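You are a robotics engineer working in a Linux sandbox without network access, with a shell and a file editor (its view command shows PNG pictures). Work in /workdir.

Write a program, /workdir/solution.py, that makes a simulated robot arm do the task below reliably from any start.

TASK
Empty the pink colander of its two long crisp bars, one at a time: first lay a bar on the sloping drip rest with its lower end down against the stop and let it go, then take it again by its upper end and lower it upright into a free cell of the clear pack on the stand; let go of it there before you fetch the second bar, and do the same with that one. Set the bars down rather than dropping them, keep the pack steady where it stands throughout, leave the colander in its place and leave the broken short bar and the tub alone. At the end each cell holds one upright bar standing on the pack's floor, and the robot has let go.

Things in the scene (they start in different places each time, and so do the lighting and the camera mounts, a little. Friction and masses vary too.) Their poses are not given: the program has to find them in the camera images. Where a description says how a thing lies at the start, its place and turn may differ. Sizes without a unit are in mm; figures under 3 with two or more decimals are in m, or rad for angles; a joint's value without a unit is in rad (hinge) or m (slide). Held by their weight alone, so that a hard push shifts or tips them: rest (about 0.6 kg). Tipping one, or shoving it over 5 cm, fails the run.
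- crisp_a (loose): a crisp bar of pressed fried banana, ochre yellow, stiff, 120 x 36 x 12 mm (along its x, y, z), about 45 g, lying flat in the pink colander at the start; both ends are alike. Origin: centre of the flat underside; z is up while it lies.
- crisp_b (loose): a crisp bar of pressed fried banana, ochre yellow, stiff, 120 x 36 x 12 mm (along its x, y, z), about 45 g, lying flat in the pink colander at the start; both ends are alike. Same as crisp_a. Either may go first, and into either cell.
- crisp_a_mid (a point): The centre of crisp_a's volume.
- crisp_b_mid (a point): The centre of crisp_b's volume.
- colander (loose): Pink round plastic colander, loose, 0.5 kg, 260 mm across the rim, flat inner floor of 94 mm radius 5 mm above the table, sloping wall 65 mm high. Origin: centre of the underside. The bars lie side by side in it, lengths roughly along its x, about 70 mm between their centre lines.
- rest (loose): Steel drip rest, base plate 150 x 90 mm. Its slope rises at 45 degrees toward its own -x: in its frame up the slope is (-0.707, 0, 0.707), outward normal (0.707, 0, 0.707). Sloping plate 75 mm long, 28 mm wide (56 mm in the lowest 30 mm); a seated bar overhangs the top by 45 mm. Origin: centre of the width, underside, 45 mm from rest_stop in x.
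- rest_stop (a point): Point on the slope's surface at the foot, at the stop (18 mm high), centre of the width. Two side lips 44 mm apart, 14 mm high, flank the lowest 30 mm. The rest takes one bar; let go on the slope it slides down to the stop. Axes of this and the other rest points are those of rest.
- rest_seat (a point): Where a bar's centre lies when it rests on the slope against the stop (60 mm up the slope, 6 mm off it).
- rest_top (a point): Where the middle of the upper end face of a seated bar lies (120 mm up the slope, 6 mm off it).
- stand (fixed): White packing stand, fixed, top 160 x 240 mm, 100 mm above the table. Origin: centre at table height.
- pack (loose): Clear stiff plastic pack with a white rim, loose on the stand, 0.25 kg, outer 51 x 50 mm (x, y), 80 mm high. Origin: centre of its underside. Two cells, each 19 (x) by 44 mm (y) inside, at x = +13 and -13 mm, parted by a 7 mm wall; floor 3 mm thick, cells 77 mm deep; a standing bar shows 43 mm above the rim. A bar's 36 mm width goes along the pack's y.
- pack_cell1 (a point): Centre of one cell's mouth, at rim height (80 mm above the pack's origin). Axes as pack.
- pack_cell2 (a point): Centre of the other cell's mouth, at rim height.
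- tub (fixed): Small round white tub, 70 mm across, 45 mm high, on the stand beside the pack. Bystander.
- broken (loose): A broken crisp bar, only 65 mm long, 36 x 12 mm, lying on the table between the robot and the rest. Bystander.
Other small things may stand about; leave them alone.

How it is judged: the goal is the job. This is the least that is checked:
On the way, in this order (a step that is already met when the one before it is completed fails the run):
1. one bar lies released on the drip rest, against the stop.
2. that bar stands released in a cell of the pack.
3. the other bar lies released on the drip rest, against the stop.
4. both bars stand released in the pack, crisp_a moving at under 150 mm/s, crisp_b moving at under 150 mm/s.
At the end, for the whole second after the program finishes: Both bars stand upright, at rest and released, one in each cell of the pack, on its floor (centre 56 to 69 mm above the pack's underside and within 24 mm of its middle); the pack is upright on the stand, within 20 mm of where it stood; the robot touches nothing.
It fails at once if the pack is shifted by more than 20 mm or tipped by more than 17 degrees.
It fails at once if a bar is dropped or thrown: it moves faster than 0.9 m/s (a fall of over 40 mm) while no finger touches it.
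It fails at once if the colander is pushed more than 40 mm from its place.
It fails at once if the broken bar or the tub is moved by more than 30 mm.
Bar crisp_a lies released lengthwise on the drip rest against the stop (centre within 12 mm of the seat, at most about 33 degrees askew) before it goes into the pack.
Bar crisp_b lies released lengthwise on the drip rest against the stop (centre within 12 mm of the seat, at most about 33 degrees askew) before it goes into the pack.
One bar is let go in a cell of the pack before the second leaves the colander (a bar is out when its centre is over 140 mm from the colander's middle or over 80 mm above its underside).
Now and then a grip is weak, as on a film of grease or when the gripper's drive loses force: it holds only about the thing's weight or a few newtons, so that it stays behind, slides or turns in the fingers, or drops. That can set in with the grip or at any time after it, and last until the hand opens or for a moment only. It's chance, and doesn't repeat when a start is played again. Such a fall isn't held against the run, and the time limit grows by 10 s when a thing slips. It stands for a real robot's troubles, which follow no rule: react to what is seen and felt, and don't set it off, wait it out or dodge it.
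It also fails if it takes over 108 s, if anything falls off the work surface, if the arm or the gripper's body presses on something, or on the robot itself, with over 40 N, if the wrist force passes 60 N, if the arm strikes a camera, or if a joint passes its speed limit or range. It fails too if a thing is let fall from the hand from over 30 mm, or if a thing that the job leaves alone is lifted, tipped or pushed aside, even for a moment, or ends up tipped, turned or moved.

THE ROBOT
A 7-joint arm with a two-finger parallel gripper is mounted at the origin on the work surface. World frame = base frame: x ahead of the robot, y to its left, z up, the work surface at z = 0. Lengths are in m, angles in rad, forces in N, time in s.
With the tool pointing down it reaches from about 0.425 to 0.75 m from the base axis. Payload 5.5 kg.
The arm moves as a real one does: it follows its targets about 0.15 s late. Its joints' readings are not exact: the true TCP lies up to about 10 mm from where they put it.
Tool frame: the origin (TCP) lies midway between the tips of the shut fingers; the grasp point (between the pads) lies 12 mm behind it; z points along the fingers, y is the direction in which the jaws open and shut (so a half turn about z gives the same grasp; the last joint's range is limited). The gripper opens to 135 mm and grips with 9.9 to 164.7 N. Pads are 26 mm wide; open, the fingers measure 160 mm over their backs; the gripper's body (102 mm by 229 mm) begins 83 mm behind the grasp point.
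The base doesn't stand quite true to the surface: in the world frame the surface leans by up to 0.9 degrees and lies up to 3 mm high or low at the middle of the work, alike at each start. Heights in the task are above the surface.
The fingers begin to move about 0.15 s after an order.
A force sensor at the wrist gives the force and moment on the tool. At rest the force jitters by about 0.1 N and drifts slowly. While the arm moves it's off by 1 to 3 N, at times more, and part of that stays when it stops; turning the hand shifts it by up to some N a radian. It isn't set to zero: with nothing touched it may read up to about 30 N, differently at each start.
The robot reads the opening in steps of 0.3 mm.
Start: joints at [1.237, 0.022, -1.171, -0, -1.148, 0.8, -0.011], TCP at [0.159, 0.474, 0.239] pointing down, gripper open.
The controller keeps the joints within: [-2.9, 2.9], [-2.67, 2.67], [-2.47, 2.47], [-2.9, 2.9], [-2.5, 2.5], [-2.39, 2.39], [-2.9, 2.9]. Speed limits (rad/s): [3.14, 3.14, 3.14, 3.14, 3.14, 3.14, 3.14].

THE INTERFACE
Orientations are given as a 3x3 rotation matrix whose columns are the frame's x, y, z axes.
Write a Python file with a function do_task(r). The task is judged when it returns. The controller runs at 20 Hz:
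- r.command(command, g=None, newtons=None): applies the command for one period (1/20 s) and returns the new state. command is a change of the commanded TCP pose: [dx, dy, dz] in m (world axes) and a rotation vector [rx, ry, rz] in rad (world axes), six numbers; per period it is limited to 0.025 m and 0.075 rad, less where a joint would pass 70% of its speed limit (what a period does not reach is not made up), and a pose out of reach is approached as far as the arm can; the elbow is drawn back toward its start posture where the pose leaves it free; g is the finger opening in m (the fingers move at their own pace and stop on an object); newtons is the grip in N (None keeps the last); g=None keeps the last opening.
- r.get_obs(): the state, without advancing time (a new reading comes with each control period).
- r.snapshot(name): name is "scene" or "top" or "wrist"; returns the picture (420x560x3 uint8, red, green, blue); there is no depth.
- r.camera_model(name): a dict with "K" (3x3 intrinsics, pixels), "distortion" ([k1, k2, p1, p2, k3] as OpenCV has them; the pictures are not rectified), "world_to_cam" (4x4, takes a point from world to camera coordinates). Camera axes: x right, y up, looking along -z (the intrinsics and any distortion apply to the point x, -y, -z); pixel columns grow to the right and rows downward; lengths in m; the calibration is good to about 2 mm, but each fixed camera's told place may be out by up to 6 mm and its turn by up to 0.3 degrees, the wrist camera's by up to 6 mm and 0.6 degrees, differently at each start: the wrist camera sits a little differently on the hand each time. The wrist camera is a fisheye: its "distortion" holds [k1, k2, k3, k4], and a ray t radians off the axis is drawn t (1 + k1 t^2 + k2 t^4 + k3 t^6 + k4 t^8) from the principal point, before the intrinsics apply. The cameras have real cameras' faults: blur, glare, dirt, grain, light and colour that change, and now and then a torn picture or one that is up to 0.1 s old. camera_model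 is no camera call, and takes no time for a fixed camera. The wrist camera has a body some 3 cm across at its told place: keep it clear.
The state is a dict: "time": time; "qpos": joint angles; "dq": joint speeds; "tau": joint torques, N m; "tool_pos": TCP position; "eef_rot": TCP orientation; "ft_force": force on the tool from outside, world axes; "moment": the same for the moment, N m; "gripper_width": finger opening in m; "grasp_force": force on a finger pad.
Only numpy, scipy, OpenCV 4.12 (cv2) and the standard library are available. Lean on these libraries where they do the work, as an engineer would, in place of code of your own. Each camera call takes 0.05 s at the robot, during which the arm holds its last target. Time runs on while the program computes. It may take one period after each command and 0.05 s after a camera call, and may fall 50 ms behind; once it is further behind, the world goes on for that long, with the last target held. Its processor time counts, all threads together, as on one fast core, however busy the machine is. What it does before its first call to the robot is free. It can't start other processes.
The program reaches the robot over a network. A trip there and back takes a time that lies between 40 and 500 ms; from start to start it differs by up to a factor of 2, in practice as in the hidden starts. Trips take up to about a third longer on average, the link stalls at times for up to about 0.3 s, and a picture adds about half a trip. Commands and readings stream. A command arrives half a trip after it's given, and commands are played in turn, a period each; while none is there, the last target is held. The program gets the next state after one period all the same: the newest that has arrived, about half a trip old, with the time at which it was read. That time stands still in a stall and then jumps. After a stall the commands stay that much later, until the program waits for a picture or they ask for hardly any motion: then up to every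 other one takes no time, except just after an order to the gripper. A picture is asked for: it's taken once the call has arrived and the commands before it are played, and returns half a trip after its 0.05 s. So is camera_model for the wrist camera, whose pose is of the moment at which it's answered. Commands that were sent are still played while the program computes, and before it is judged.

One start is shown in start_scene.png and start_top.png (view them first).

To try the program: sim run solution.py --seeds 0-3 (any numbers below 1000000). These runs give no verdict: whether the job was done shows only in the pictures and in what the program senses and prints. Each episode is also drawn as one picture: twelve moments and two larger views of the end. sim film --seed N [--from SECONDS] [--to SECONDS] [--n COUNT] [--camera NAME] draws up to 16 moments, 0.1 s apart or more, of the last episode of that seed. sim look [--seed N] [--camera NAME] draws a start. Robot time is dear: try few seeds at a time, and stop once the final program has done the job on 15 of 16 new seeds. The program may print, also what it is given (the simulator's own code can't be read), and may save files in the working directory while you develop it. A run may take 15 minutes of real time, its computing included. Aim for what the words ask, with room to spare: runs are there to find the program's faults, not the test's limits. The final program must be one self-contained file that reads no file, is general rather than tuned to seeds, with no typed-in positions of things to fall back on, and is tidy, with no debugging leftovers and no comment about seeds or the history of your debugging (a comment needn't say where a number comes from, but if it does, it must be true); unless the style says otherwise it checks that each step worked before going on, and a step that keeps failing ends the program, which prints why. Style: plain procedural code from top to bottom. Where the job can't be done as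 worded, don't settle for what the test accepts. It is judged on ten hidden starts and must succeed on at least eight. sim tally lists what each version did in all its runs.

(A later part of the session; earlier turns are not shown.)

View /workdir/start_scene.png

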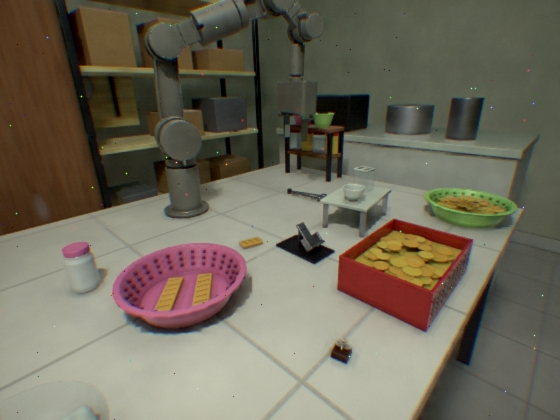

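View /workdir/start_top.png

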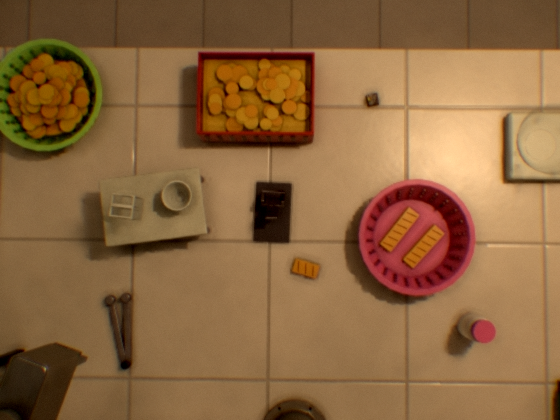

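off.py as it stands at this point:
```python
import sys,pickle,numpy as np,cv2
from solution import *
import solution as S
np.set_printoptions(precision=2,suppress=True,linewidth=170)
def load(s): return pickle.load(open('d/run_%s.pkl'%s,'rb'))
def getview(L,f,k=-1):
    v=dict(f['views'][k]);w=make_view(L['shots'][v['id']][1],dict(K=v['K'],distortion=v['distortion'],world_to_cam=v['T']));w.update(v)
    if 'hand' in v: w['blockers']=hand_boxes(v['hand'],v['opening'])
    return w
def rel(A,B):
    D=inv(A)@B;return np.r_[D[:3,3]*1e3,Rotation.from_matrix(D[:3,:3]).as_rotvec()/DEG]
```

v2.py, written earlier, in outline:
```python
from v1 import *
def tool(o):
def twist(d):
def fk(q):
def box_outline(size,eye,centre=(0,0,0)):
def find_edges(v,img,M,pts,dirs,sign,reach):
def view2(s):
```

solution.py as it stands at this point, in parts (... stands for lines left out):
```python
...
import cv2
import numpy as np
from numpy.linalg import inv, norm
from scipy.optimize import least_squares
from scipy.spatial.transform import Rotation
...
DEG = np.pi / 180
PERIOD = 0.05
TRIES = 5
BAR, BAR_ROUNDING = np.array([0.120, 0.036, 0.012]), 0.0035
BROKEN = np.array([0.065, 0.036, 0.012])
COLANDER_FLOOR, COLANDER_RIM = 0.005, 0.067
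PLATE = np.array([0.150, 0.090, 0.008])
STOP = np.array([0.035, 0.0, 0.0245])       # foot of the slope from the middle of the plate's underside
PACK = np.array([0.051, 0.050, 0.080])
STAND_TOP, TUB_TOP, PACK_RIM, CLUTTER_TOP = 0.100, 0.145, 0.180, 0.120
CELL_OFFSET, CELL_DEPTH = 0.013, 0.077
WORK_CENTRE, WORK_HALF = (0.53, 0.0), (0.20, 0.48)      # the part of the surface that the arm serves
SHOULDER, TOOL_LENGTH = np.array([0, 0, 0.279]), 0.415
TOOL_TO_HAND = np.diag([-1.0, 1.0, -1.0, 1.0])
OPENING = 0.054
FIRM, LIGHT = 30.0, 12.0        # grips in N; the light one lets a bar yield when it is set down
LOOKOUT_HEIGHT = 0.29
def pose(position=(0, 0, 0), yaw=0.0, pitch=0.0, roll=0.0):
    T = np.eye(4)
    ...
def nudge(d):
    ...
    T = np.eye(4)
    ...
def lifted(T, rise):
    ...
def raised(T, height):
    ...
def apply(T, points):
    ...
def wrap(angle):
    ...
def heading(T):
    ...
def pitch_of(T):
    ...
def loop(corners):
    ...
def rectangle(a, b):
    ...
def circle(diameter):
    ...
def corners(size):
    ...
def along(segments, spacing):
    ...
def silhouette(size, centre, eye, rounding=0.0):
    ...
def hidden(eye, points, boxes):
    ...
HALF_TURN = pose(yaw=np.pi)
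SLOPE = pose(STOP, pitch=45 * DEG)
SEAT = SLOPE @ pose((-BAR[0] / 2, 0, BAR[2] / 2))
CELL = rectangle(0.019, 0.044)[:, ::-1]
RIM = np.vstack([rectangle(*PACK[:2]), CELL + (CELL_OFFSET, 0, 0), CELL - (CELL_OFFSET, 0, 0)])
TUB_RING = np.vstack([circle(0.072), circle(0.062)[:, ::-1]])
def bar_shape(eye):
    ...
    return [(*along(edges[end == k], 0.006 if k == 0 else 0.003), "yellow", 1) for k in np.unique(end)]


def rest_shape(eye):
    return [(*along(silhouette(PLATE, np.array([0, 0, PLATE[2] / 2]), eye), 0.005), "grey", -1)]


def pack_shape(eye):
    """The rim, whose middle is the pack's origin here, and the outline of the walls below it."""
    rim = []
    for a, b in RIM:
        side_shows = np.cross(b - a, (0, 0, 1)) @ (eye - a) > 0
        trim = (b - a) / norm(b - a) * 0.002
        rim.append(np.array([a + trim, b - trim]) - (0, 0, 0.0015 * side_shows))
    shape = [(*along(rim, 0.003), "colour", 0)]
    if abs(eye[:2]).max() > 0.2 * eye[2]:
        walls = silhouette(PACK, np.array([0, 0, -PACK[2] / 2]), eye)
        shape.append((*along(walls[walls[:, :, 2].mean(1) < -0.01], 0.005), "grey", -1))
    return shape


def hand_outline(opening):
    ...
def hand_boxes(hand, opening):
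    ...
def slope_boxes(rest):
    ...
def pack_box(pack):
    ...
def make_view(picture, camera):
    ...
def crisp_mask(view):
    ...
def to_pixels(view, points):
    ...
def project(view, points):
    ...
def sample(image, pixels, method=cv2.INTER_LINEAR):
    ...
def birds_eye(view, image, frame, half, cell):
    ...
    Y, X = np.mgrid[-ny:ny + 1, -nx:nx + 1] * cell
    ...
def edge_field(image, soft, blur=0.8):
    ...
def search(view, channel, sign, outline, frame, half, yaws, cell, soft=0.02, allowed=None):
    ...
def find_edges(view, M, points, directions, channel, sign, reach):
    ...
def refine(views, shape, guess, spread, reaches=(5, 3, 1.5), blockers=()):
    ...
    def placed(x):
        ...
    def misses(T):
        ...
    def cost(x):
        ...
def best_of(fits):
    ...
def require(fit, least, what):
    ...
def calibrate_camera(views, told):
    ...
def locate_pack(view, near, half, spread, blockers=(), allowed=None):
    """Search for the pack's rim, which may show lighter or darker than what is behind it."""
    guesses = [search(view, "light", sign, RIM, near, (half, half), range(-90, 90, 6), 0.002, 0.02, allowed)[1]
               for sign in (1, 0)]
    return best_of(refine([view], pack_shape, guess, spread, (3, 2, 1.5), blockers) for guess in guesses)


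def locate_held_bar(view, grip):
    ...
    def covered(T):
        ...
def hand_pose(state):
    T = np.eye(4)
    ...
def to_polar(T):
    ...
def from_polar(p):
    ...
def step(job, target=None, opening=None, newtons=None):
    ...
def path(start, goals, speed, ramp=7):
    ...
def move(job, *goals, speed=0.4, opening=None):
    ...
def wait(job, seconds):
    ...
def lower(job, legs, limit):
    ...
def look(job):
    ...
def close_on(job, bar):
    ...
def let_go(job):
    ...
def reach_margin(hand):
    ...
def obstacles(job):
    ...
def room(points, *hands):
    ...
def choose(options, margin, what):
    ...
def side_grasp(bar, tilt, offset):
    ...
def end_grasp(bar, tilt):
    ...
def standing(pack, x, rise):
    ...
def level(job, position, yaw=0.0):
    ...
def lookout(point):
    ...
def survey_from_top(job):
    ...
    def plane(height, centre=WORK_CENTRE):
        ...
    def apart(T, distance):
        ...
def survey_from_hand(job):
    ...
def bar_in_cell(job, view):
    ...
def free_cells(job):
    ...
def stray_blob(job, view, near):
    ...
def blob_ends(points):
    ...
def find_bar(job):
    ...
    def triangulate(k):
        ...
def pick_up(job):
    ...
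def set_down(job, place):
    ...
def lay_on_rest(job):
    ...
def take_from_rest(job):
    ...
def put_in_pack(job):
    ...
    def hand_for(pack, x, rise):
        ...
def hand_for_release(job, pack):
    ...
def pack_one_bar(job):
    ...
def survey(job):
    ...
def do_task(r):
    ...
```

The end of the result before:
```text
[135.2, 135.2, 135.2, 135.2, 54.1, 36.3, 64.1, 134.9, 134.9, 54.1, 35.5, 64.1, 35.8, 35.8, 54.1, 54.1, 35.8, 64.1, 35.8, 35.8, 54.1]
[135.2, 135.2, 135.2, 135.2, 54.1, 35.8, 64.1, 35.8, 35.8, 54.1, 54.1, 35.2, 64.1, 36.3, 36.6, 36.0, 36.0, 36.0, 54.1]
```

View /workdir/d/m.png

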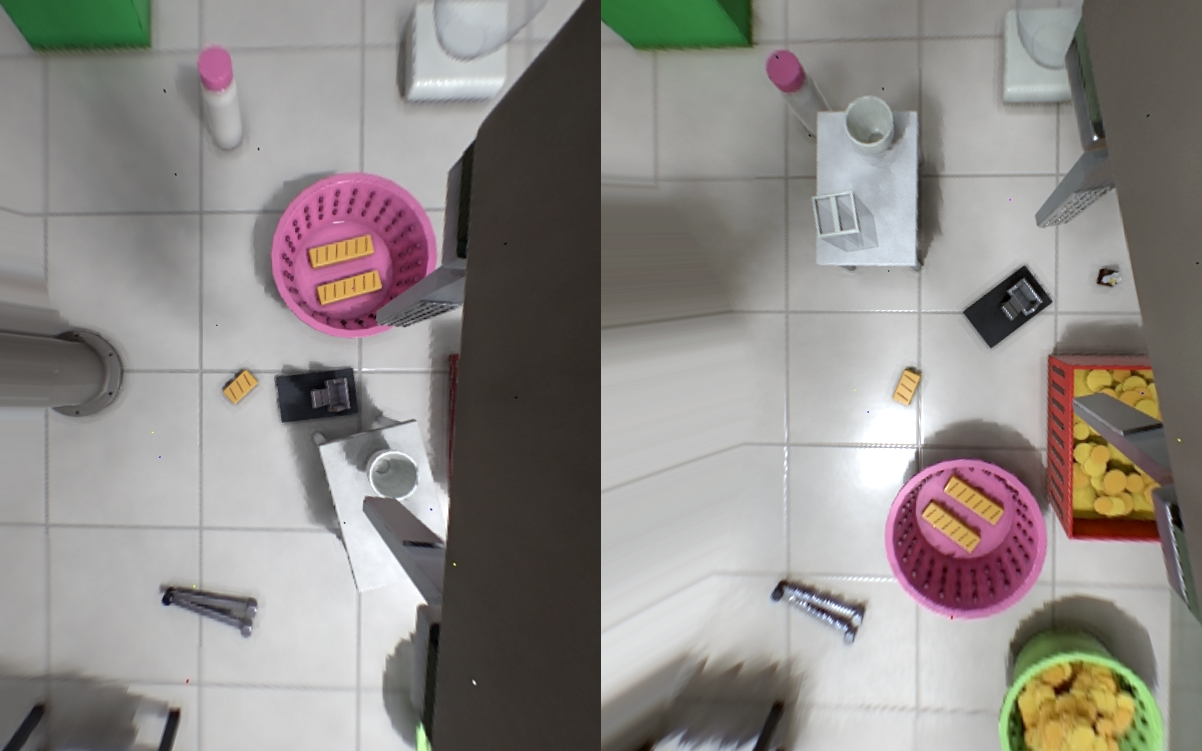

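```bash
cd /workdir; cat > ba3.py <<'E'
from off import *
from v2 import fk
from scipy.ndimage import gaussian_filter1d
from scipy.sparse import lil_matrix
np.set_printoptions(precision=2,suppress=True,linewidth=170)
shots0=pickle.load(open('d/p1.pkl','rb'))[1];s0=[s for s in shots0 if s[1]=='wrist'][0];CAM=s0[3];E0=CAM['world_to_cam']@hand_pose(s0[4])
D={}
for s in [0,1,9,11,17,18,2]:
    D[s]=[(x[2],x[4]) for x in pickle.load(open('d/q_%d.pkl'%s if s else 'd/p1.pkl','rb'))[1] if x[1]=='wrist']
for s in map(int,sys.argv[1:]):
    D.setdefault(s,[]);D[s]+=[(im,o) for n,im,o in load(s)['shots'] if n=='wrist']
V={};EE={};GR={}
for s in D:
    vs=[]
    for im,o in D[s]:
        if vs and np.abs(vs[-1]['q']-o['qpos']).max()<.03: continue
        v=make_view(im,CAM);v.update(q=o['qpos'],tau=o['tau'],opening=o['gripper_width'],hand=hand_pose(o));vs.append(v)
    EE[s]=calibrate_camera([v for v in vs if v['opening']>.134][:4],E0);V[s]=vs
    ax=[0,0]
    for v in vs:
        v['T']=EE[s]@inv(v['hand'])
        if v['hand'][2,3]<.2: continue
        p,g=birds_eye(v,v['light'],pose((0.45,0,0.004)),(.4,.6),.002);eye=inv(v['T'])[:3,3];ok=(norm(g-eye,axis=2)<.65)&(project(v,g)[...,1]<250)&(project(v,g)[...,1]>3)
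        for k in(0,1): ax[k]=ax[k]+(np.clip(gaussian_filter1d(p,2,axis=1-k,order=2),-.004,.004)*ok).sum(k)
    cs=[g[0,:,0],g[:,0,1]];best=[]
    for P in np.arange(.2,.45,.002):
        ph=np.arange(0,P,.002);sc=[np.array([np.interp(np.arange(-3,5)*P+a,cs[k],ax[k],0,0).sum() for a in ph]) for k in(0,1)]
        best.append((sc[0].max()+sc[1].max(),P,ph[sc[0].argmax()],ph[sc[1].argmax()]))
    GR[s]=np.array(max(best)[1:]);print(s,len(vs),GR[s]*1e3,rel(E0@inv(EE[s]),np.eye(4)))
pickle.dump((V,EE,GR,E0),open('d/ba3.pkl','wb'))
E
cat > ba4.py <<'E'
from off import *
from v2 import fk
from scipy.ndimage import gaussian_filter1d
V,EE,GR,E0=pickle.load(open('d/ba3.pkl','rb'));SE=list(V)
SAG=float(sys.argv[1]);PER=float(sys.argv[2]);INTR=float(sys.argv[3])
# shared: dq7 sag7 plane3 gridrot1 intr4 gauge6 ; per seed: he6 grid3 dq7
sg=np.r_[1e-6,[.008]*6,[SAG]*7,.015,.015,.004,.01,np.array([.005,1.5,1.5,.003])*INTR,[.001]*3,[.003]*3];sp=np.r_[[.0005]*3,[.002]*3,[.02]*3,1e-7,[PER]*6]
NS,NP=len(sg),len(sp)
def cams(s,a,b):
    a=a*sg;b=b*sp;W=pose((.55,0,0))@nudge([0,0,a[16],a[14],a[15],0])@pose((-.55,0,0))
    E=nudge(b[:6])@EE[s]@nudge(a[22:28]);K=V[s][0]['K'].copy();K[0,0]*=1+a[18];K[1,1]*=1+a[18];K[:2,2]+=a[19:21];dd=V[s][0]['distortion']+[a[21],0,0,0]
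    return [dict(K=K,distortion=dd,T=E@inv(inv(W)@fk(v['q']+a[:7]+b[9:]+a[7:14]*v['tau']/[50,50,50,10,10,10,10])@TOOL_TO_HAND)) for v in V[s]],GR[s]+b[6:9],a[17]
def pts(idx,G,rot):
    k,i,t=idx.T;c=np.where(k==0,G[1],G[2])+i*G[0];p=np.c_[np.where(k==0,c,t),np.where(k==0,t,c),0*t]
    return apply(pose((.55,0,0),rot)@pose((-.55,0,0)),p)
IDX=np.array([(k,i,t) for k in(0,1) for i in range(-4,5) for t in np.arange(-.8,.9,.02)])
a=np.zeros(NS);B={s:np.zeros(NP) for s in SE}
for reach in(8,5,3,2,2):
    M={}
    for s in SE:
        C,G,rot=cams(s,a,B[s]);M[s]=[]
        for v,c in zip(V[s],C):
            p=pts(IDX,G,rot);eye=inv(c['T'])[:3,3];uv=project(c,p);d=norm(p-eye,axis=1)
            ok=(p[:,0]>.05)&(p[:,0]<.9)&(abs(p[:,1])<.75)&(eye[2]/d>.45)&(uv[:,1]>12)&(uv[:,1]<275)&(abs(uv[:,0]-280)<230)&~hidden(eye,p,hand_boxes(v['hand'],v['opening']))
            idx=IDX[ok];uv=uv[ok];t=project(c,pts(idx+[0,0,1e-3],G,rot))-uv;t/=norm(t,axis=1)[:,None];n=t[:,::-1]*[1,-1]
            st=np.arange(-reach-6,reach+6.01,.25);pr=sum(sample(v['light'],uv[:,None]+st[:,None]*n[:,None]+k*t[:,None]) for k in range(-3,4))/7
            r=gaussian_filter1d(pr,5,axis=1,order=2)[:,24:-24]*16;j=r.argmax(1);I=np.arange(len(j))
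            l,m,rr=pr[I,j+4],pr[I,j+24],pr[I,j+44]
            good=(r[I,j]>.008)&(abs(l-rr)<.04)&(np.minimum(l,rr)-m>.03)&(l>-.1)&(j>0)&(j<r.shape[1]-1)&(sample(abs(v['pink'])+abs(v['yellow']),uv[None])[0]<.12)
            M[s].append((idx[good],(uv+st[j+24][:,None]*n)[good],n[good]))
    def res(s,a,b):
        C,G,rot=cams(s,a,b);return [((project(c,pts(idx,G,rot))-uv)*n).sum(1) for c,(idx,uv,n) in zip(C,M[s])]
    for it in range(3):
        N=NS+NP*len(SE);x=np.r_[a,np.concatenate([B[s] for s in SE])];H=np.eye(N);g=x.copy();cost=0;al=[]
        for k,s in enumerate(SE):
            y=np.r_[a,B[s]];f=lambda y:np.concatenate(res(s,y[:NS],y[NS:]));r0=f(y);J=np.array([(f(y+1e-3*e)-r0)/1e-3 for e in np.eye(len(y))]).T
            tol=reach*.2;w=1/(1+(r0/tol)**2)/tol**2*.1;ii=np.r_[:NS,NS+k*NP:NS+(k+1)*NP];H[np.ix_(ii,ii)]+=J.T@(J*w[:,None]);g[ii]+=J.T@(w*r0);cost+=np.log1p((r0/tol)**2).sum()*.1;al.append(r0)
        x-=np.linalg.solve(H,g);a=x[:NS];B={s:x[NS+k*NP:NS+(k+1)*NP] for k,s in enumerate(SE)}
al=np.concatenate(al);print('n',len(al),'cost',cost,'prior',x@x,'med',np.median(abs(al)))
A=a*sg*1e3;sd=np.sqrt(np.diag(inv(H)))[:NS]*sg*1e3
for n,sl in dict(dq=slice(0,7),sag=slice(7,14),plane=slice(14,18),intr=slice(18,22),gauge=slice(22,28)).items(): print(n,A[sl],'+-',sd[sl])
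for s in SE: print(s,(B[s]*sp*1e3)[:6],(B[s]*sp*1e3)[10:],np.array([np.median(abs(r)) if len(r) else 0 for r in res(s,a,B[s])])[:14])
pickle.dump((a*sg,{s:B[s]*sp for s in SE}),open('d/ba4_%s.pkl'%'_'.join(sys.argv[1:]),'wb'))
E
export OMP_NUM_THREADS=1 OPENBLAS_NUM_THREADS=1; python3 ba3.py 0 3 17; i=0; for a in "1e-7 1e-7 1e-4" "1e-7 1e-7 1" "0.005 1e-7 1" "0.005 0.002 1"; do i=$((i+1)); (echo "== $a"; python3 ba4.py $a) > d/o$i.txt 2>&1 & done; wait; cat d/o[1-4].txt
```

```text
0 25 [320. 238. 294.] [ 2.9  -2.12  0.38 -0.25  0.37  0.37]
1 8 [282. 202. 132.] [-3.83 -1.61  0.01 -0.09  0.05  0.28]
9 8 [354. 134.  64.] [ 2.63 -0.58  1.77  0.37 -0.05  0.05]
11 8 [340. 198. 254.] [ 1.63 -2.51 -3.37 -0.25 -0.27 -0.14]
17 25 [266. 216. 136.] [-0.77  2.85  4.66  0.07 -0.13 -0.32]
18 8 [316. 168. 102.] [ 1.36 -3.62  2.79 -0.03  0.05 -0.17]
2 8 [268. 218. 148.] [ 0.73 -3.43 -2.18  0.04 -0.21 -0.24]
3 18 [316. 254. 308.] [ 1.2   1.12  2.23 -0.25  0.28  0.13]
== 1e-7 1e-7 1e-4
n 11783 cost 574.6038243828248 prior 15.592818575868735 med 0.24872957892191036
dq [-0.      2.7655 -6.1585  4.5016 -0.9154  6.9475  3.0197] +- [0.001  1.1804 1.2658 0.3394 2.1825 1.9172 2.8984]
sag [-0. -0.  0. -0. -0. -0. -0.] +- [0.0001 0.0001 0.0001 0.0001 0.0001 0.0001 0.0001]
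plane [ -5.8718 -10.0231  -0.4097   2.749 ] +- [0.3194 0.6574 0.5335 0.4974]
intr [ 0.      0.0001 -0.0001  0.    ] +- [0.0005 0.15   0.15   0.0003]
gauge [0.143  0.2507 0.6084 0.1536 1.0781 0.4247] +- [0.2947 0.2849 0.3239 0.7741 0.8554 2.8108]
0 [ 0.1936 -0.0425  0.1131  1.6999  1.2145 -0.2434] [ 0. -0.  0.  0. -0. -0.] [0.2397 0.2479 0.2395 0.244  0.4856 0.2468 0.7531 0.2462 0.2502 0.2557 0.5132 0.2287 0.2399 0.2562]
1 [-0.1194 -0.0482 -0.1483 -1.2076  0.306  -0.2308] [-0. -0.  0. -0.  0. -0.] [0.2447 0.2467 0.2366 0.2522 0.2441 0.2452 0.2452 0.2423]
9 [-0.0028 -0.0837 -0.0712 -1.0757  0.0125 -0.0204] [ 0. -0.  0. -0.  0.  0.] [0.2612 0.2462 0.0072 0.2502 0.2471 0.2572 0.2576 0.2429]
11 [-0.2451 -0.0142  0.1164  1.1384 -2.0971  1.215 ] [ 0.  0. -0.  0. -0.  0.] [0.2367 0.0092 0.239  0.2547 0.2506 0.2518 0.2415 0.2316]
17 [ 0.2889  0.2245 -0.1521 -1.6537  0.2164  0.4269] [-0.  0. -0. -0.  0. -0.] [0.2339 0.0053 0.2492 0.2512 0.2476 0.499  0.2439 0.4948 0.2338 0.0074 0.2481 0.4851 0.5017 0.5111]
18 [ 0.2181 -0.0085  0.3356 -0.1041  0.188  -1.0952] [ 0.  0.  0.  0. -0. -0.] [0.2492 0.2453 0.2462 0.2471 0.247  0.2526 0.2542 0.269 ]
2 [-0.1124 -0.0896 -0.0359 -0.5721  0.3235 -0.1868] [ 0. -0.  0.  0. -0. -0.] [0.0048 0.2485 0.2485 0.2453 0.0046 0.2432 0.2475 0.2491]
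3 [-0.1564 -0.0195 -0.0267  1.8382 -0.4968  0.2738] [-0. -0.  0. -0.  0.  0.] [0.2438 0.2452 0.0066 0.2397 0.2476 0.2577 0.2463 0.0066 0.2527 0.008  0.2617 0.2559 0.2487 0.2552]
== 1e-7 1e-7 1
n 11796 cost 567.2131443316669 prior 15.820906350416953 med 0.2487898735244963
dq [-0.      2.8032 -6.2949  4.515   0.8946  9.4302  2.8892] +- [0.001  1.2626 1.281  0.3404 2.2903 2.1356 2.9028]
sag [-0. -0.  0. -0. -0. -0. -0.] +- [0.0001 0.0001 0.0001 0.0001 0.0001 0.0001 0.0001]
plane [-5.951  -9.2874 -0.3741  2.6877] +- [0.322  0.7316 0.5531 0.4988]
intr [   2.2235  272.5214 -107.6263   -0.5383] +- [  1.0021 221.4996 164.6553   0.4826]
gauge [ 0.5997 -0.0296 -0.0861 -1.0033  0.8157  0.4063] +- [0.386  0.367  0.4382 1.2105 1.0777 2.8109]
0 [ 0.1725 -0.0672  0.1036  1.6588  1.3079 -0.2429] [ 0. -0.  0.  0. -0. -0.] [0.2354 0.2456 0.2405 0.2505 0.3755 0.2501 0.7563 0.2466 0.2506 0.2509 0.5014 0.2466 0.2352 0.2541]
1 [-0.1054 -0.049  -0.1579 -1.1971  0.3199 -0.2916] [ 0. -0. -0. -0.  0. -0.] [0.2448 0.2407 0.2452 0.2544 0.2479 0.2493 0.2471 0.2447]
9 [-0.0511 -0.0914 -0.0713 -0.9504  0.033   0.0552] [ 0. -0.  0. -0.  0.  0.] [0.4958 0.2417 0.0128 0.2448 0.2449 0.2543 0.4865 0.2555]
11 [-0.2638 -0.0189  0.0968  1.0078 -1.8432  1.2282] [ 0.  0. -0.  0. -0.  0.] [0.2305 0.013  0.2349 0.2534 0.2463 0.2498 0.238  0.2169]
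17 [ 0.2833  0.1679 -0.2281 -1.6338  0.2883  0.4733] [-0.  0. -0. -0.  0. -0.] [0.2387 0.1249 0.246  0.2444 0.243  0.5051 0.2427 0.5033 0.2391 0.013  0.2453 0.4902 0.5007 0.4916]
18 [ 0.2021  0.0007  0.2556 -0.1875  0.2358 -1.141 ] [ 0.  0.  0.  0. -0. -0.] [0.247  0.2444 0.2475 0.2443 0.245  0.2471 0.2436 0.2507]
2 [-0.0886 -0.0839 -0.0358 -0.5959  0.4975 -0.1462] [ 0.  0.  0.  0. -0. -0.] [0.0062 0.2477 0.2407 0.2419 0.0082 0.2491 0.2456 0.2473]
3 [-0.1547  0.0049 -0.0321  1.7707 -0.3857  0.2993] [-0. -0.  0. -0.  0.  0.] [0.2383 0.2451 0.2449 0.4832 0.2459 0.2593 0.246  0.0048 0.253  0.0057 0.2519 0.2468 0.2531 0.2533]
== 0.005 1e-7 1
n 11790 cost 541.9924266133321 prior 14.322411932823224 med 0.24766329853492136
dq [-0.      2.7774 -6.4079  4.3369 -1.8495  6.9219  2.8869] +- [0.001  1.3296 1.3109 0.3422 2.6813 2.5403 2.9028]
sag [-2.3402 -0.3892  0.6885 -0.7147 -0.423  -0.0183 -2.466 ] +- [0.5866 0.3518 0.5332 0.1383 0.2148 0.3347 1.6744]
plane [-6.003  -8.9034 -0.8004  2.6733] +- [0.3246 0.7325 0.6007 0.4989]
intr [  2.4799 293.2915 -33.1517  -0.5748] +- [  1.0142 219.7525 163.9017   0.4869]
gauge [ 0.4087  0.0013  0.1761 -1.1229  1.0542  0.406 ] +- [0.3941 0.3656 0.4811 1.2041 1.0776 2.8109]
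0 [ 0.1879 -0.0363  0.1741  1.5443  1.2098  0.0252] [ 0. -0. -0. -0.  0. -0.] [0.244  0.2448 0.2446 0.249  0.2536 0.2582 1.0074 0.2494 0.2499 0.2472 0.5032 0.242  0.2433 0.2489]
1 [-0.1087  0.0232 -0.2159 -0.8134  0.0614 -0.1871] [-0. -0. -0. -0.  0. -0.] [0.2441 0.2388 0.2396 0.2351 0.2472 0.2507 0.2462 0.0068]
9 [-0.0201 -0.0856 -0.0732 -0.8527  0.0573  0.1622] [ 0. -0.  0. -0.  0.  0.] [0.5169 0.2391 0.0166 0.2473 0.2409 0.2628 0.4766 0.2339]
11 [-0.2963 -0.0122  0.0965  1.0601 -1.5819  0.8665] [ 0.  0. -0.  0. -0.  0.] [0.2428 0.2447 0.2494 0.2476 0.2496 0.2402 0.2441 0.2496]
17 [ 0.1864  0.1155 -0.1848 -1.6306  0.0739  0.4773] [-0.  0. -0. -0.  0.  0.] [0.2353 0.251  0.2487 0.2475 0.2426 0.5068 0.245  0.498  0.2346 0.2396 0.2476 0.5087 0.4879 0.4903]
18 [ 0.2121 -0.0116  0.2353 -0.0637  0.1877 -1.0191] [ 0.  0.  0.  0. -0. -0.] [0.248  0.2437 0.2465 0.2428 0.2397 0.2488 0.2431 0.3805]
2 [-0.0878 -0.0823 -0.0499 -0.548   0.7584 -0.3577] [-0.  0.  0.  0. -0. -0.] [0.0125 0.2497 0.249  0.242  0.0042 0.2475 0.2458 0.238 ]
3 [-0.0714 -0.0211  0.025   1.3433 -0.3189  0.2969] [-0.  0.  0.  0.  0.  0.] [0.2469 0.2438 0.0062 0.2704 0.0052 0.2388 0.2512 0.2433 0.2494 0.0172 0.261  0.2539 0.2438 0.2284]
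== 0.005 0.002 1
n 11791 cost 534.8855259340455 prior 14.637292164896026 med 0.2470739764189544
dq [-0.      2.8457 -6.5123  4.4662 -1.9673  6.3184  2.9442] +- [0.001  1.5933 1.5666 0.8091 2.9702 2.7775 2.9689]
sag [-2.3806 -0.4913  0.5886 -0.7052 -0.456  -0.0662 -2.5632] +- [0.597  0.3807 0.5516 0.1436 0.2201 0.3386 1.6892]
plane [-5.9467 -8.7918 -1.051   2.7702] +- [0.3347 0.754  0.6309 0.521 ]
intr [  2.482  246.5236  15.5789  -0.6121] +- [  1.0285 221.1682 166.2319   0.4919]
gauge [ 0.3374  0.0521  0.2189 -0.7825  1.1742  0.414 ] +- [0.3995 0.3698 0.4907 1.2182 1.101  2.8122]
0 [ 0.1962 -0.0527  0.1982  1.7623  1.283   0.3218] [-0.3261 -1.2415 -0.2568 -0.2495 -0.4168 -0.3883] [0.2495 0.2433 0.2405 0.2441 0.3725 0.2521 0.7767 0.2463 0.2498 0.2354 0.4946 0.2519 0.2495 0.2521]
1 [-0.0784 -0.0005 -0.101  -0.5463  0.1792 -0.1413] [-0.2177  0.0296 -0.1183 -0.1553  0.5121 -0.0581] [0.2424 0.2357 0.249  0.2497 0.2388 0.2552 0.2364 0.0174]
9 [ 0.0081 -0.0707 -0.0637 -0.6188 -0.5469  0.1158] [ 0.0344  0.0341  0.8964 -0.1422  0.2448  0.2972] [0.4886 0.2426 0.0054 0.2482 0.2448 0.2521 0.2585 0.0397]
11 [-0.2719  0.0024 -0.0063  0.6904 -1.0157  0.1835] [ 0.1255  0.0245 -0.7177  0.2348 -0.263   0.9293] [0.2328 0.2426 0.2297 0.248  0.2566 0.238  0.2408 0.244 ]
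17 [ 0.127   0.024   0.0117 -1.2958  0.3536  0.3704] [ 0.1702  0.8311 -0.3718 -0.2841  0.6144  0.0457] [0.2342 0.2493 0.2461 0.2432 0.2411 0.5071 0.2301 0.4923 0.2341 0.0084 0.2477 0.4963 0.4919 0.4835]
18 [ 0.1678  0.0374  0.0431 -0.3074 -0.0718 -0.4071] [ 0.9306  0.1286  0.3845  0.3004 -0.2794 -0.6534] [0.2432 0.249  0.2459 0.223  0.2469 0.2468 0.2332 0.2774]
2 [-0.0437 -0.0463 -0.1059 -0.8747  0.4649 -0.2572] [-0.0331 -0.0255  0.1567 -0.0197 -0.3642 -0.2909] [0.0102 0.2458 0.2388 0.2378 0.01   0.2349 0.2418 0.2469]
3 [-0.0896  0.0103  0.047   1.3555 -0.3837  0.0461] [-0.5059 -0.1879  0.3062  0.1926  0.347   0.3025] [0.2327 0.2482 0.0092 0.2543 0.0031 0.2546 0.2455 0.2472 0.2458 0.0089 0.2597 0.2447 0.2518 0.2471]
```

```bash
cd /workdir; export OMP_NUM_THREADS=1 OPENBLAS_NUM_THREADS=1; sed -i 's/\[.001\]\*3,\[.003\]\*3\]/[1e-6]*6]/' ba4.py; python3 ba4.py 1e-7 1e-7 1e-4 | head -5
cat > t9.py <<'E'
from off import *
from v2 import fk
import time
a,_=pickle.load(open('d/ba4_1e-7_1e-7_1e-4.pkl','rb'));W=pose((.55,0,0))@nudge([0,0,a[16],a[14],a[15],0])@pose((-.55,0,0))
print('W',np.round(np.r_[W[:3,3],a[14:16]]*1e3,2))
def true(q): return inv(W)@fk(q+a[:7])@TOOL_TO_HAND
def pack_layers(points,eye):
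    def step(d): return np.clip(d/0.002+0.5,0,1)
    x,y=points[...,0],points[...,1]
    def outer(p): return step(.0255-abs(p[...,0]))*step(.025-abs(p[...,1]))
    top=outer(points)-step(.0095-abs(abs(x)-.013))*step(.022-abs(y))
    ray=(points-eye)/eye[2]
    def crossed(k,walls,depth):
        tot=0
        for c,h in walls:
            d=points[...,k]-(c+np.sign(eye[k]-c)*h)
            t=np.clip(-d/(ray[...,k]+1e-9),0,depth)
            tot=tot+abs(step(d)-step(d+depth*ray[...,k]))*step(.025-abs(points[...,1-k]+t*ray[...,1-k]))
        return tot
    WL=[[(-.024,.0015),(0,.0035),(.024,.0015)],[(-.0235,.0015),(.0235,.0015)]]
    sides=[crossed(k,WL[k],RH) for k in(0,1)]
    clear=np.clip(1-top-sum(sides),0,1)
    return np.dstack([top,*sides,*[clear*crossed(k,WL[k],.08) for k in(0,1)],clear*outer(points+.08*ray)])
RH=float(sys.argv[1])
def detail(im): return cv2.GaussianBlur(im,(0,0),.7)-cv2.GaussianBlur(im,(0,0),2.5)
def fit_pack(view,guess,blockers=(),free=False):
    eye=inv(view['T'])[:3,3];cell=.00125
    mid=apply(guess,apply(inv(guess),eye)*[1,1,0]*.04/(eye[2]-guess[2,3]+.08))
    fr=guess.copy();fr[:3,3]=mid;half=.034+abs(apply(inv(guess),mid)[:2])
    patch,grid=birds_eye(view,view['colour'],fr,half,cell)
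    seen=cv2.erode((~hidden(eye,grid.reshape(-1,3)+(grid.reshape(-1,3)-eye)*.3,[*view['blockers'],*blockers])).reshape(grid.shape[:2]).astype(np.uint8),np.ones((7,7)))>0
    im=detail(np.log(patch+.1));im=np.tanh(im/.04)[seen].astype(float);grid=grid.astype(np.float32)
    def placed(x): return guess@nudge([x[0]*1e-3,x[1]*1e-3,x[3]*1e-3 if free else 0,0,0,x[2]*DEG])
    def res(x):
        T=inv(placed(x));B=detail(pack_layers(apply(T,grid),apply(T,eye)))[seen]
        return (im-B@np.linalg.solve(B.T@B+1e-2*np.eye(6),B.T@im)).ravel()/norm(im)
    x=least_squares(res,np.zeros(3+free),method='lm',ftol=1e-3,x_scale=1.).x
    return 1-norm(res(x))**2,placed(x),res
if __name__=='__main__':
  for s,ts in[(0,(11.22,37.63)),(3,None),(17,None)]:
    L=load(s)
    if ts: O=[min((x[2] for x in L['steps']),key=lambda o:abs(o['time']-t)) for t in ts]
    else: O=[L['steps'][b-2][2] for a_,b,n in L['marks'] if b and n=='pick_up']
    print(s,[round(apply(true(o['qpos']),[(x,y,0) for x in(-.0126,.0126) for y in(-.034,.034)])[:,2].min()*1e3-5,1) for o in O])
  V,EE,GR,E0=pickle.load(open('d/ba3.pkl','rb'))
  for s in V:
    if s in(0,3,17): P=[f for f in load(s)['fits'] if f['shape']=='pack_shape'][0]['T']
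    else: P=pickle.load(open('d/q_%d.pkl'%s,'rb'))[4]
    P=pose((*P[:2,3],.18),heading(P));out=[];first=None
    for v in V[s]:
        v['T']=EE[s]@inv(true(v['q']));v['blockers']=hand_boxes(true(v['q']),v['opening']);c=apply(v['T'],P[:3,3]);eye=inv(v['T'])[:3,3]
        if norm(c)>.5 or (eye[2]-.18)/norm(c)<.75 or project(v,P[:3,3])[1]>262: continue
        if first is None:
            _,P=search(v,'light',1,RIM,P,(.015,.015),range(-6,7,2),.001);first=1
        t=time.time();m,T,res=fit_pack(v,P);t=time.time()-t
        if first==1: P=T;first=2
        m2,T2,_=fit_pack(v,T,free=True)
        al=max(1-norm(res([dx,dy,0]))**2 for dx in range(-9,10,3) for dy in range(-9,10,3) if max(abs(dx),abs(dy))>3)
        print(s,'obl %2.0f R2 %.2f alias %.2f 90: %.2f t %.3f'%(np.degrees(np.arccos((eye[2]-.18)/norm(c))),m,al,fit_pack(v,T@pose(yaw=np.pi/2))[0],t),rel(P,T)[[0,1,5]],'dz %.1f'%((T2[2,3]-.18)*1e3))
E
python3 t9.py .004
```

```text
n 11790 cost 578.7751739065939 prior 16.148222658042723 med 0.24871054839386697
dq [-0.      2.5759 -6.3339  4.6294 -0.4675  7.1233  3.1416] +- [0.001  1.0798 1.1415 0.326  2.1783 1.8865 0.7446]
sag [-0. -0.  0. -0. -0.  0. -0.] +- [0.0001 0.0001 0.0001 0.0001 0.0001 0.0001 0.0001]
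plane [-5.8738 -9.8958 -0.0234  2.9945] +- [0.3103 0.6472 0.505  0.4585]
intr [ 0.      0.0002 -0.0002  0.    ] +- [0.0005 0.15   0.15   0.0003]
W [ 0.03 -0.02 -5.47 -5.87 -9.9 ]
0 [np.float64(-0.1), np.float64(-0.4)]
3 [np.float64(-0.7), np.float64(72.0), np.float64(0.8)]
17 [np.float64(1.1), np.float64(-0.2)]
0 obl 30 R2 0.67 alias 0.33 90: 0.30 t 0.038 [ 0. -0.  0.] dz -10.6
0 obl 16 R2 0.66 alias 0.17 90: 0.37 t 0.030 [-0.8811 -0.1776 -0.115 ] dz -8.6
0 obl 23 R2 0.30 alias 0.15 90: 0.26 t 0.045 [-1.3961  0.1536 -0.3307] dz -12.8
0 obl 24 R2 0.53 alias 0.23 90: 0.29 t 0.038 [-0.6784  0.6172  0.1717] dz -5.1
0 obl 24 R2 0.65 alias 0.30 90: 0.28 t 0.033 [ 0.1881 -0.3613  0.1409] dz -37.3
0 obl 25 R2 0.33 alias 0.18 90: 0.22 t 0.084 [ 0.5354  3.4051 -0.8343] dz -39.5
0 obl 21 R2 0.61 alias 0.22 90: 0.30 t 0.031 [-0.1092  0.4948 -0.1142] dz -4.7
0 obl 29 R2 0.65 alias 0.34 90: 0.29 t 0.021 [-0.1389  0.1371 -0.0311] dz -23.9
0 obl  7 R2 0.77 alias 0.41 90: 0.37 t 0.033 [-1.0742 -0.0766 -0.3087] dz -66.0
0 obl 11 R2 0.53 alias 0.28 90: 0.22 t 0.035 [-1.2184  1.2681  0.1189] dz 11.0
0 obl 41 R2 0.33 alias 0.10 90: 0.19 t 0.033 [-0.2758  1.3447 -0.0845] dz 1.4
0 obl  8 R2 0.37 alias 0.19 90: 0.20 t 0.034 [-1.4443  0.604  -0.2286] dz -128.8
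0 obl 15 R2 0.15 alias 0.15 90: 0.14 t 0.027 [-0.598  -0.0207  0.1989] dz -50.8
1 obl 22 R2 0.59 alias 0.18 90: 0.29 t 0.033 [ 0.  0. -0.] dz -7.8
1 obl 19 R2 0.58 alias 0.34 90: 0.27 t 0.036 [-0.4263 -0.7989  0.7993] dz -2.0
1 obl 25 R2 0.38 alias 0.27 90: 0.34 t 0.030 [-0.2705 -0.375  -0.5106] dz -26.2
9 obl 27 R2 0.61 alias 0.18 90: 0.35 t 0.035 [ 0. -0.  0.] dz -3.3
9 obl 17 R2 0.66 alias 0.36 90: 0.24 t 0.040 [-0.2404  0.72    0.4271] dz -0.6
9 obl 23 R2 0.53 alias 0.21 90: 0.33 t 0.032 [-1.1472 -0.5711  0.3245] dz -2.5
11 obl 12 R2 0.50 alias 0.22 90: 0.23 t 0.019 [ 0.  0. -0.] dz -91.7
11 obl 17 R2 0.51 alias 0.31 90: 0.20 t 0.039 [-0.5077  0.0912  0.3342] dz 5.8
11 obl 23 R2 0.42 alias 0.19 90: 0.35 t 0.037 [-0.8047 -1.3279 -0.1758] dz -20.0
11 obl 34 R2 0.52 alias 0.26 90: 0.33 t 0.047 [-0.8157  0.0151  0.0198] dz -1.7
17 obl 12 R2 0.48 alias 0.25 90: 0.26 t 0.024 [ 0. -0. -0.] dz -74.3
17 obl 16 R2 0.51 alias 0.30 90: 0.21 t 0.033 [0.1186 0.9287 0.5503] dz -21.8
17 obl 22 R2 0.35 alias 0.20 90: 0.23 t 0.024 [0.7447 0.3015 1.0183] dz -6.5
17 obl 36 R2 0.53 alias 0.22 90: 0.29 t 0.045 [-0.2128  0.1468 -0.284 ] dz 1.6
17 obl 18 R2 0.52 alias 0.24 90: 0.29 t 0.031 [ 0.1156 -0.1915 -0.612 ] dz -27.2
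17 obl 33 R2 0.54 alias 0.24 90: 0.28 t 0.034 [-0.2137  0.5603 -0.0156] dz -6.5
17 obl  7 R2 0.60 alias 0.39 90: 0.30 t 0.028 [-0.5141 -1.113  -0.1927] dz -84.6
17 obl  6 R2 0.54 alias 0.25 90: 0.30 t 0.046 [ 0.0409  1.0589 -0.2346] dz -147.4
17 obl 12 R2 0.29 alias 0.20 90: 0.12 t 0.023 [-1.07   -0.1511  0.4178] dz 1.5
17 obl  7 R2 0.34 alias 0.18 90: 0.16 t 0.035 [-1.4844  1.3164 -0.6473] dz 4.6
17 obl  9 R2 0.30 alias 0.22 90: 0.12 t 0.044 [-2.4204 -0.5443  2.72  ] dz -92.0
17 obl 18 R2 0.31 alias 0.18 90: 0.12 t 0.065 [-3.6125  0.515   3.1393] dz -5.8
17 obl 14 R2 0.29 alias 0.20 90: 0.15 t 0.070 [-3.3902  0.185   3.7535] dz -0.0
17 obl 26 R2 0.11 alias 0.07 90: 0.09 t 0.032 [0.6542 0.5966 2.6734] dz 9.5
18 obl 31 R2 0.58 alias 0.22 90: 0.29 t 0.034 [0. 0. 0.] dz -18.6
18 obl 17 R2 0.75 alias 0.37 90: 0.34 t 0.019 [ 0.0667 -0.0669  0.3157] dz 9.9
18 obl 23 R2 0.41 alias 0.25 90: 0.15 t 0.023 [-0.3402 -0.5187  0.2932] dz -6.3
2 obl 13 R2 0.65 alias 0.33 90: 0.31 t 0.022 [ 0. -0.  0.] dz -57.0
2 obl 17 R2 0.73 alias 0.42 90: 0.25 t 0.028 [-0.6741  0.3707  0.0149] dz -1.8
2 obl 24 R2 0.53 alias 0.32 90: 0.22 t 0.017 [-0.1084 -0.0637  0.5479] dz -31.2
3 obl  3 R2 0.70 alias 0.37 90: 0.45 t 0.027 [ 0.  0. -0.] dz -174.6
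3 obl  6 R2 0.24 alias 0.21 90: 0.14 t 0.034 [0.3256 0.0294 0.1002] dz -63.6
3 obl  4 R2 0.34 alias 0.26 90: 0.19 t 0.024 [0.0261 0.1674 0.0274] dz -141.6
3 obl 13 R2 0.14 alias 0.15 90: 0.16 t 0.021 [0.6318 0.3795 0.1201] dz -29.8
```

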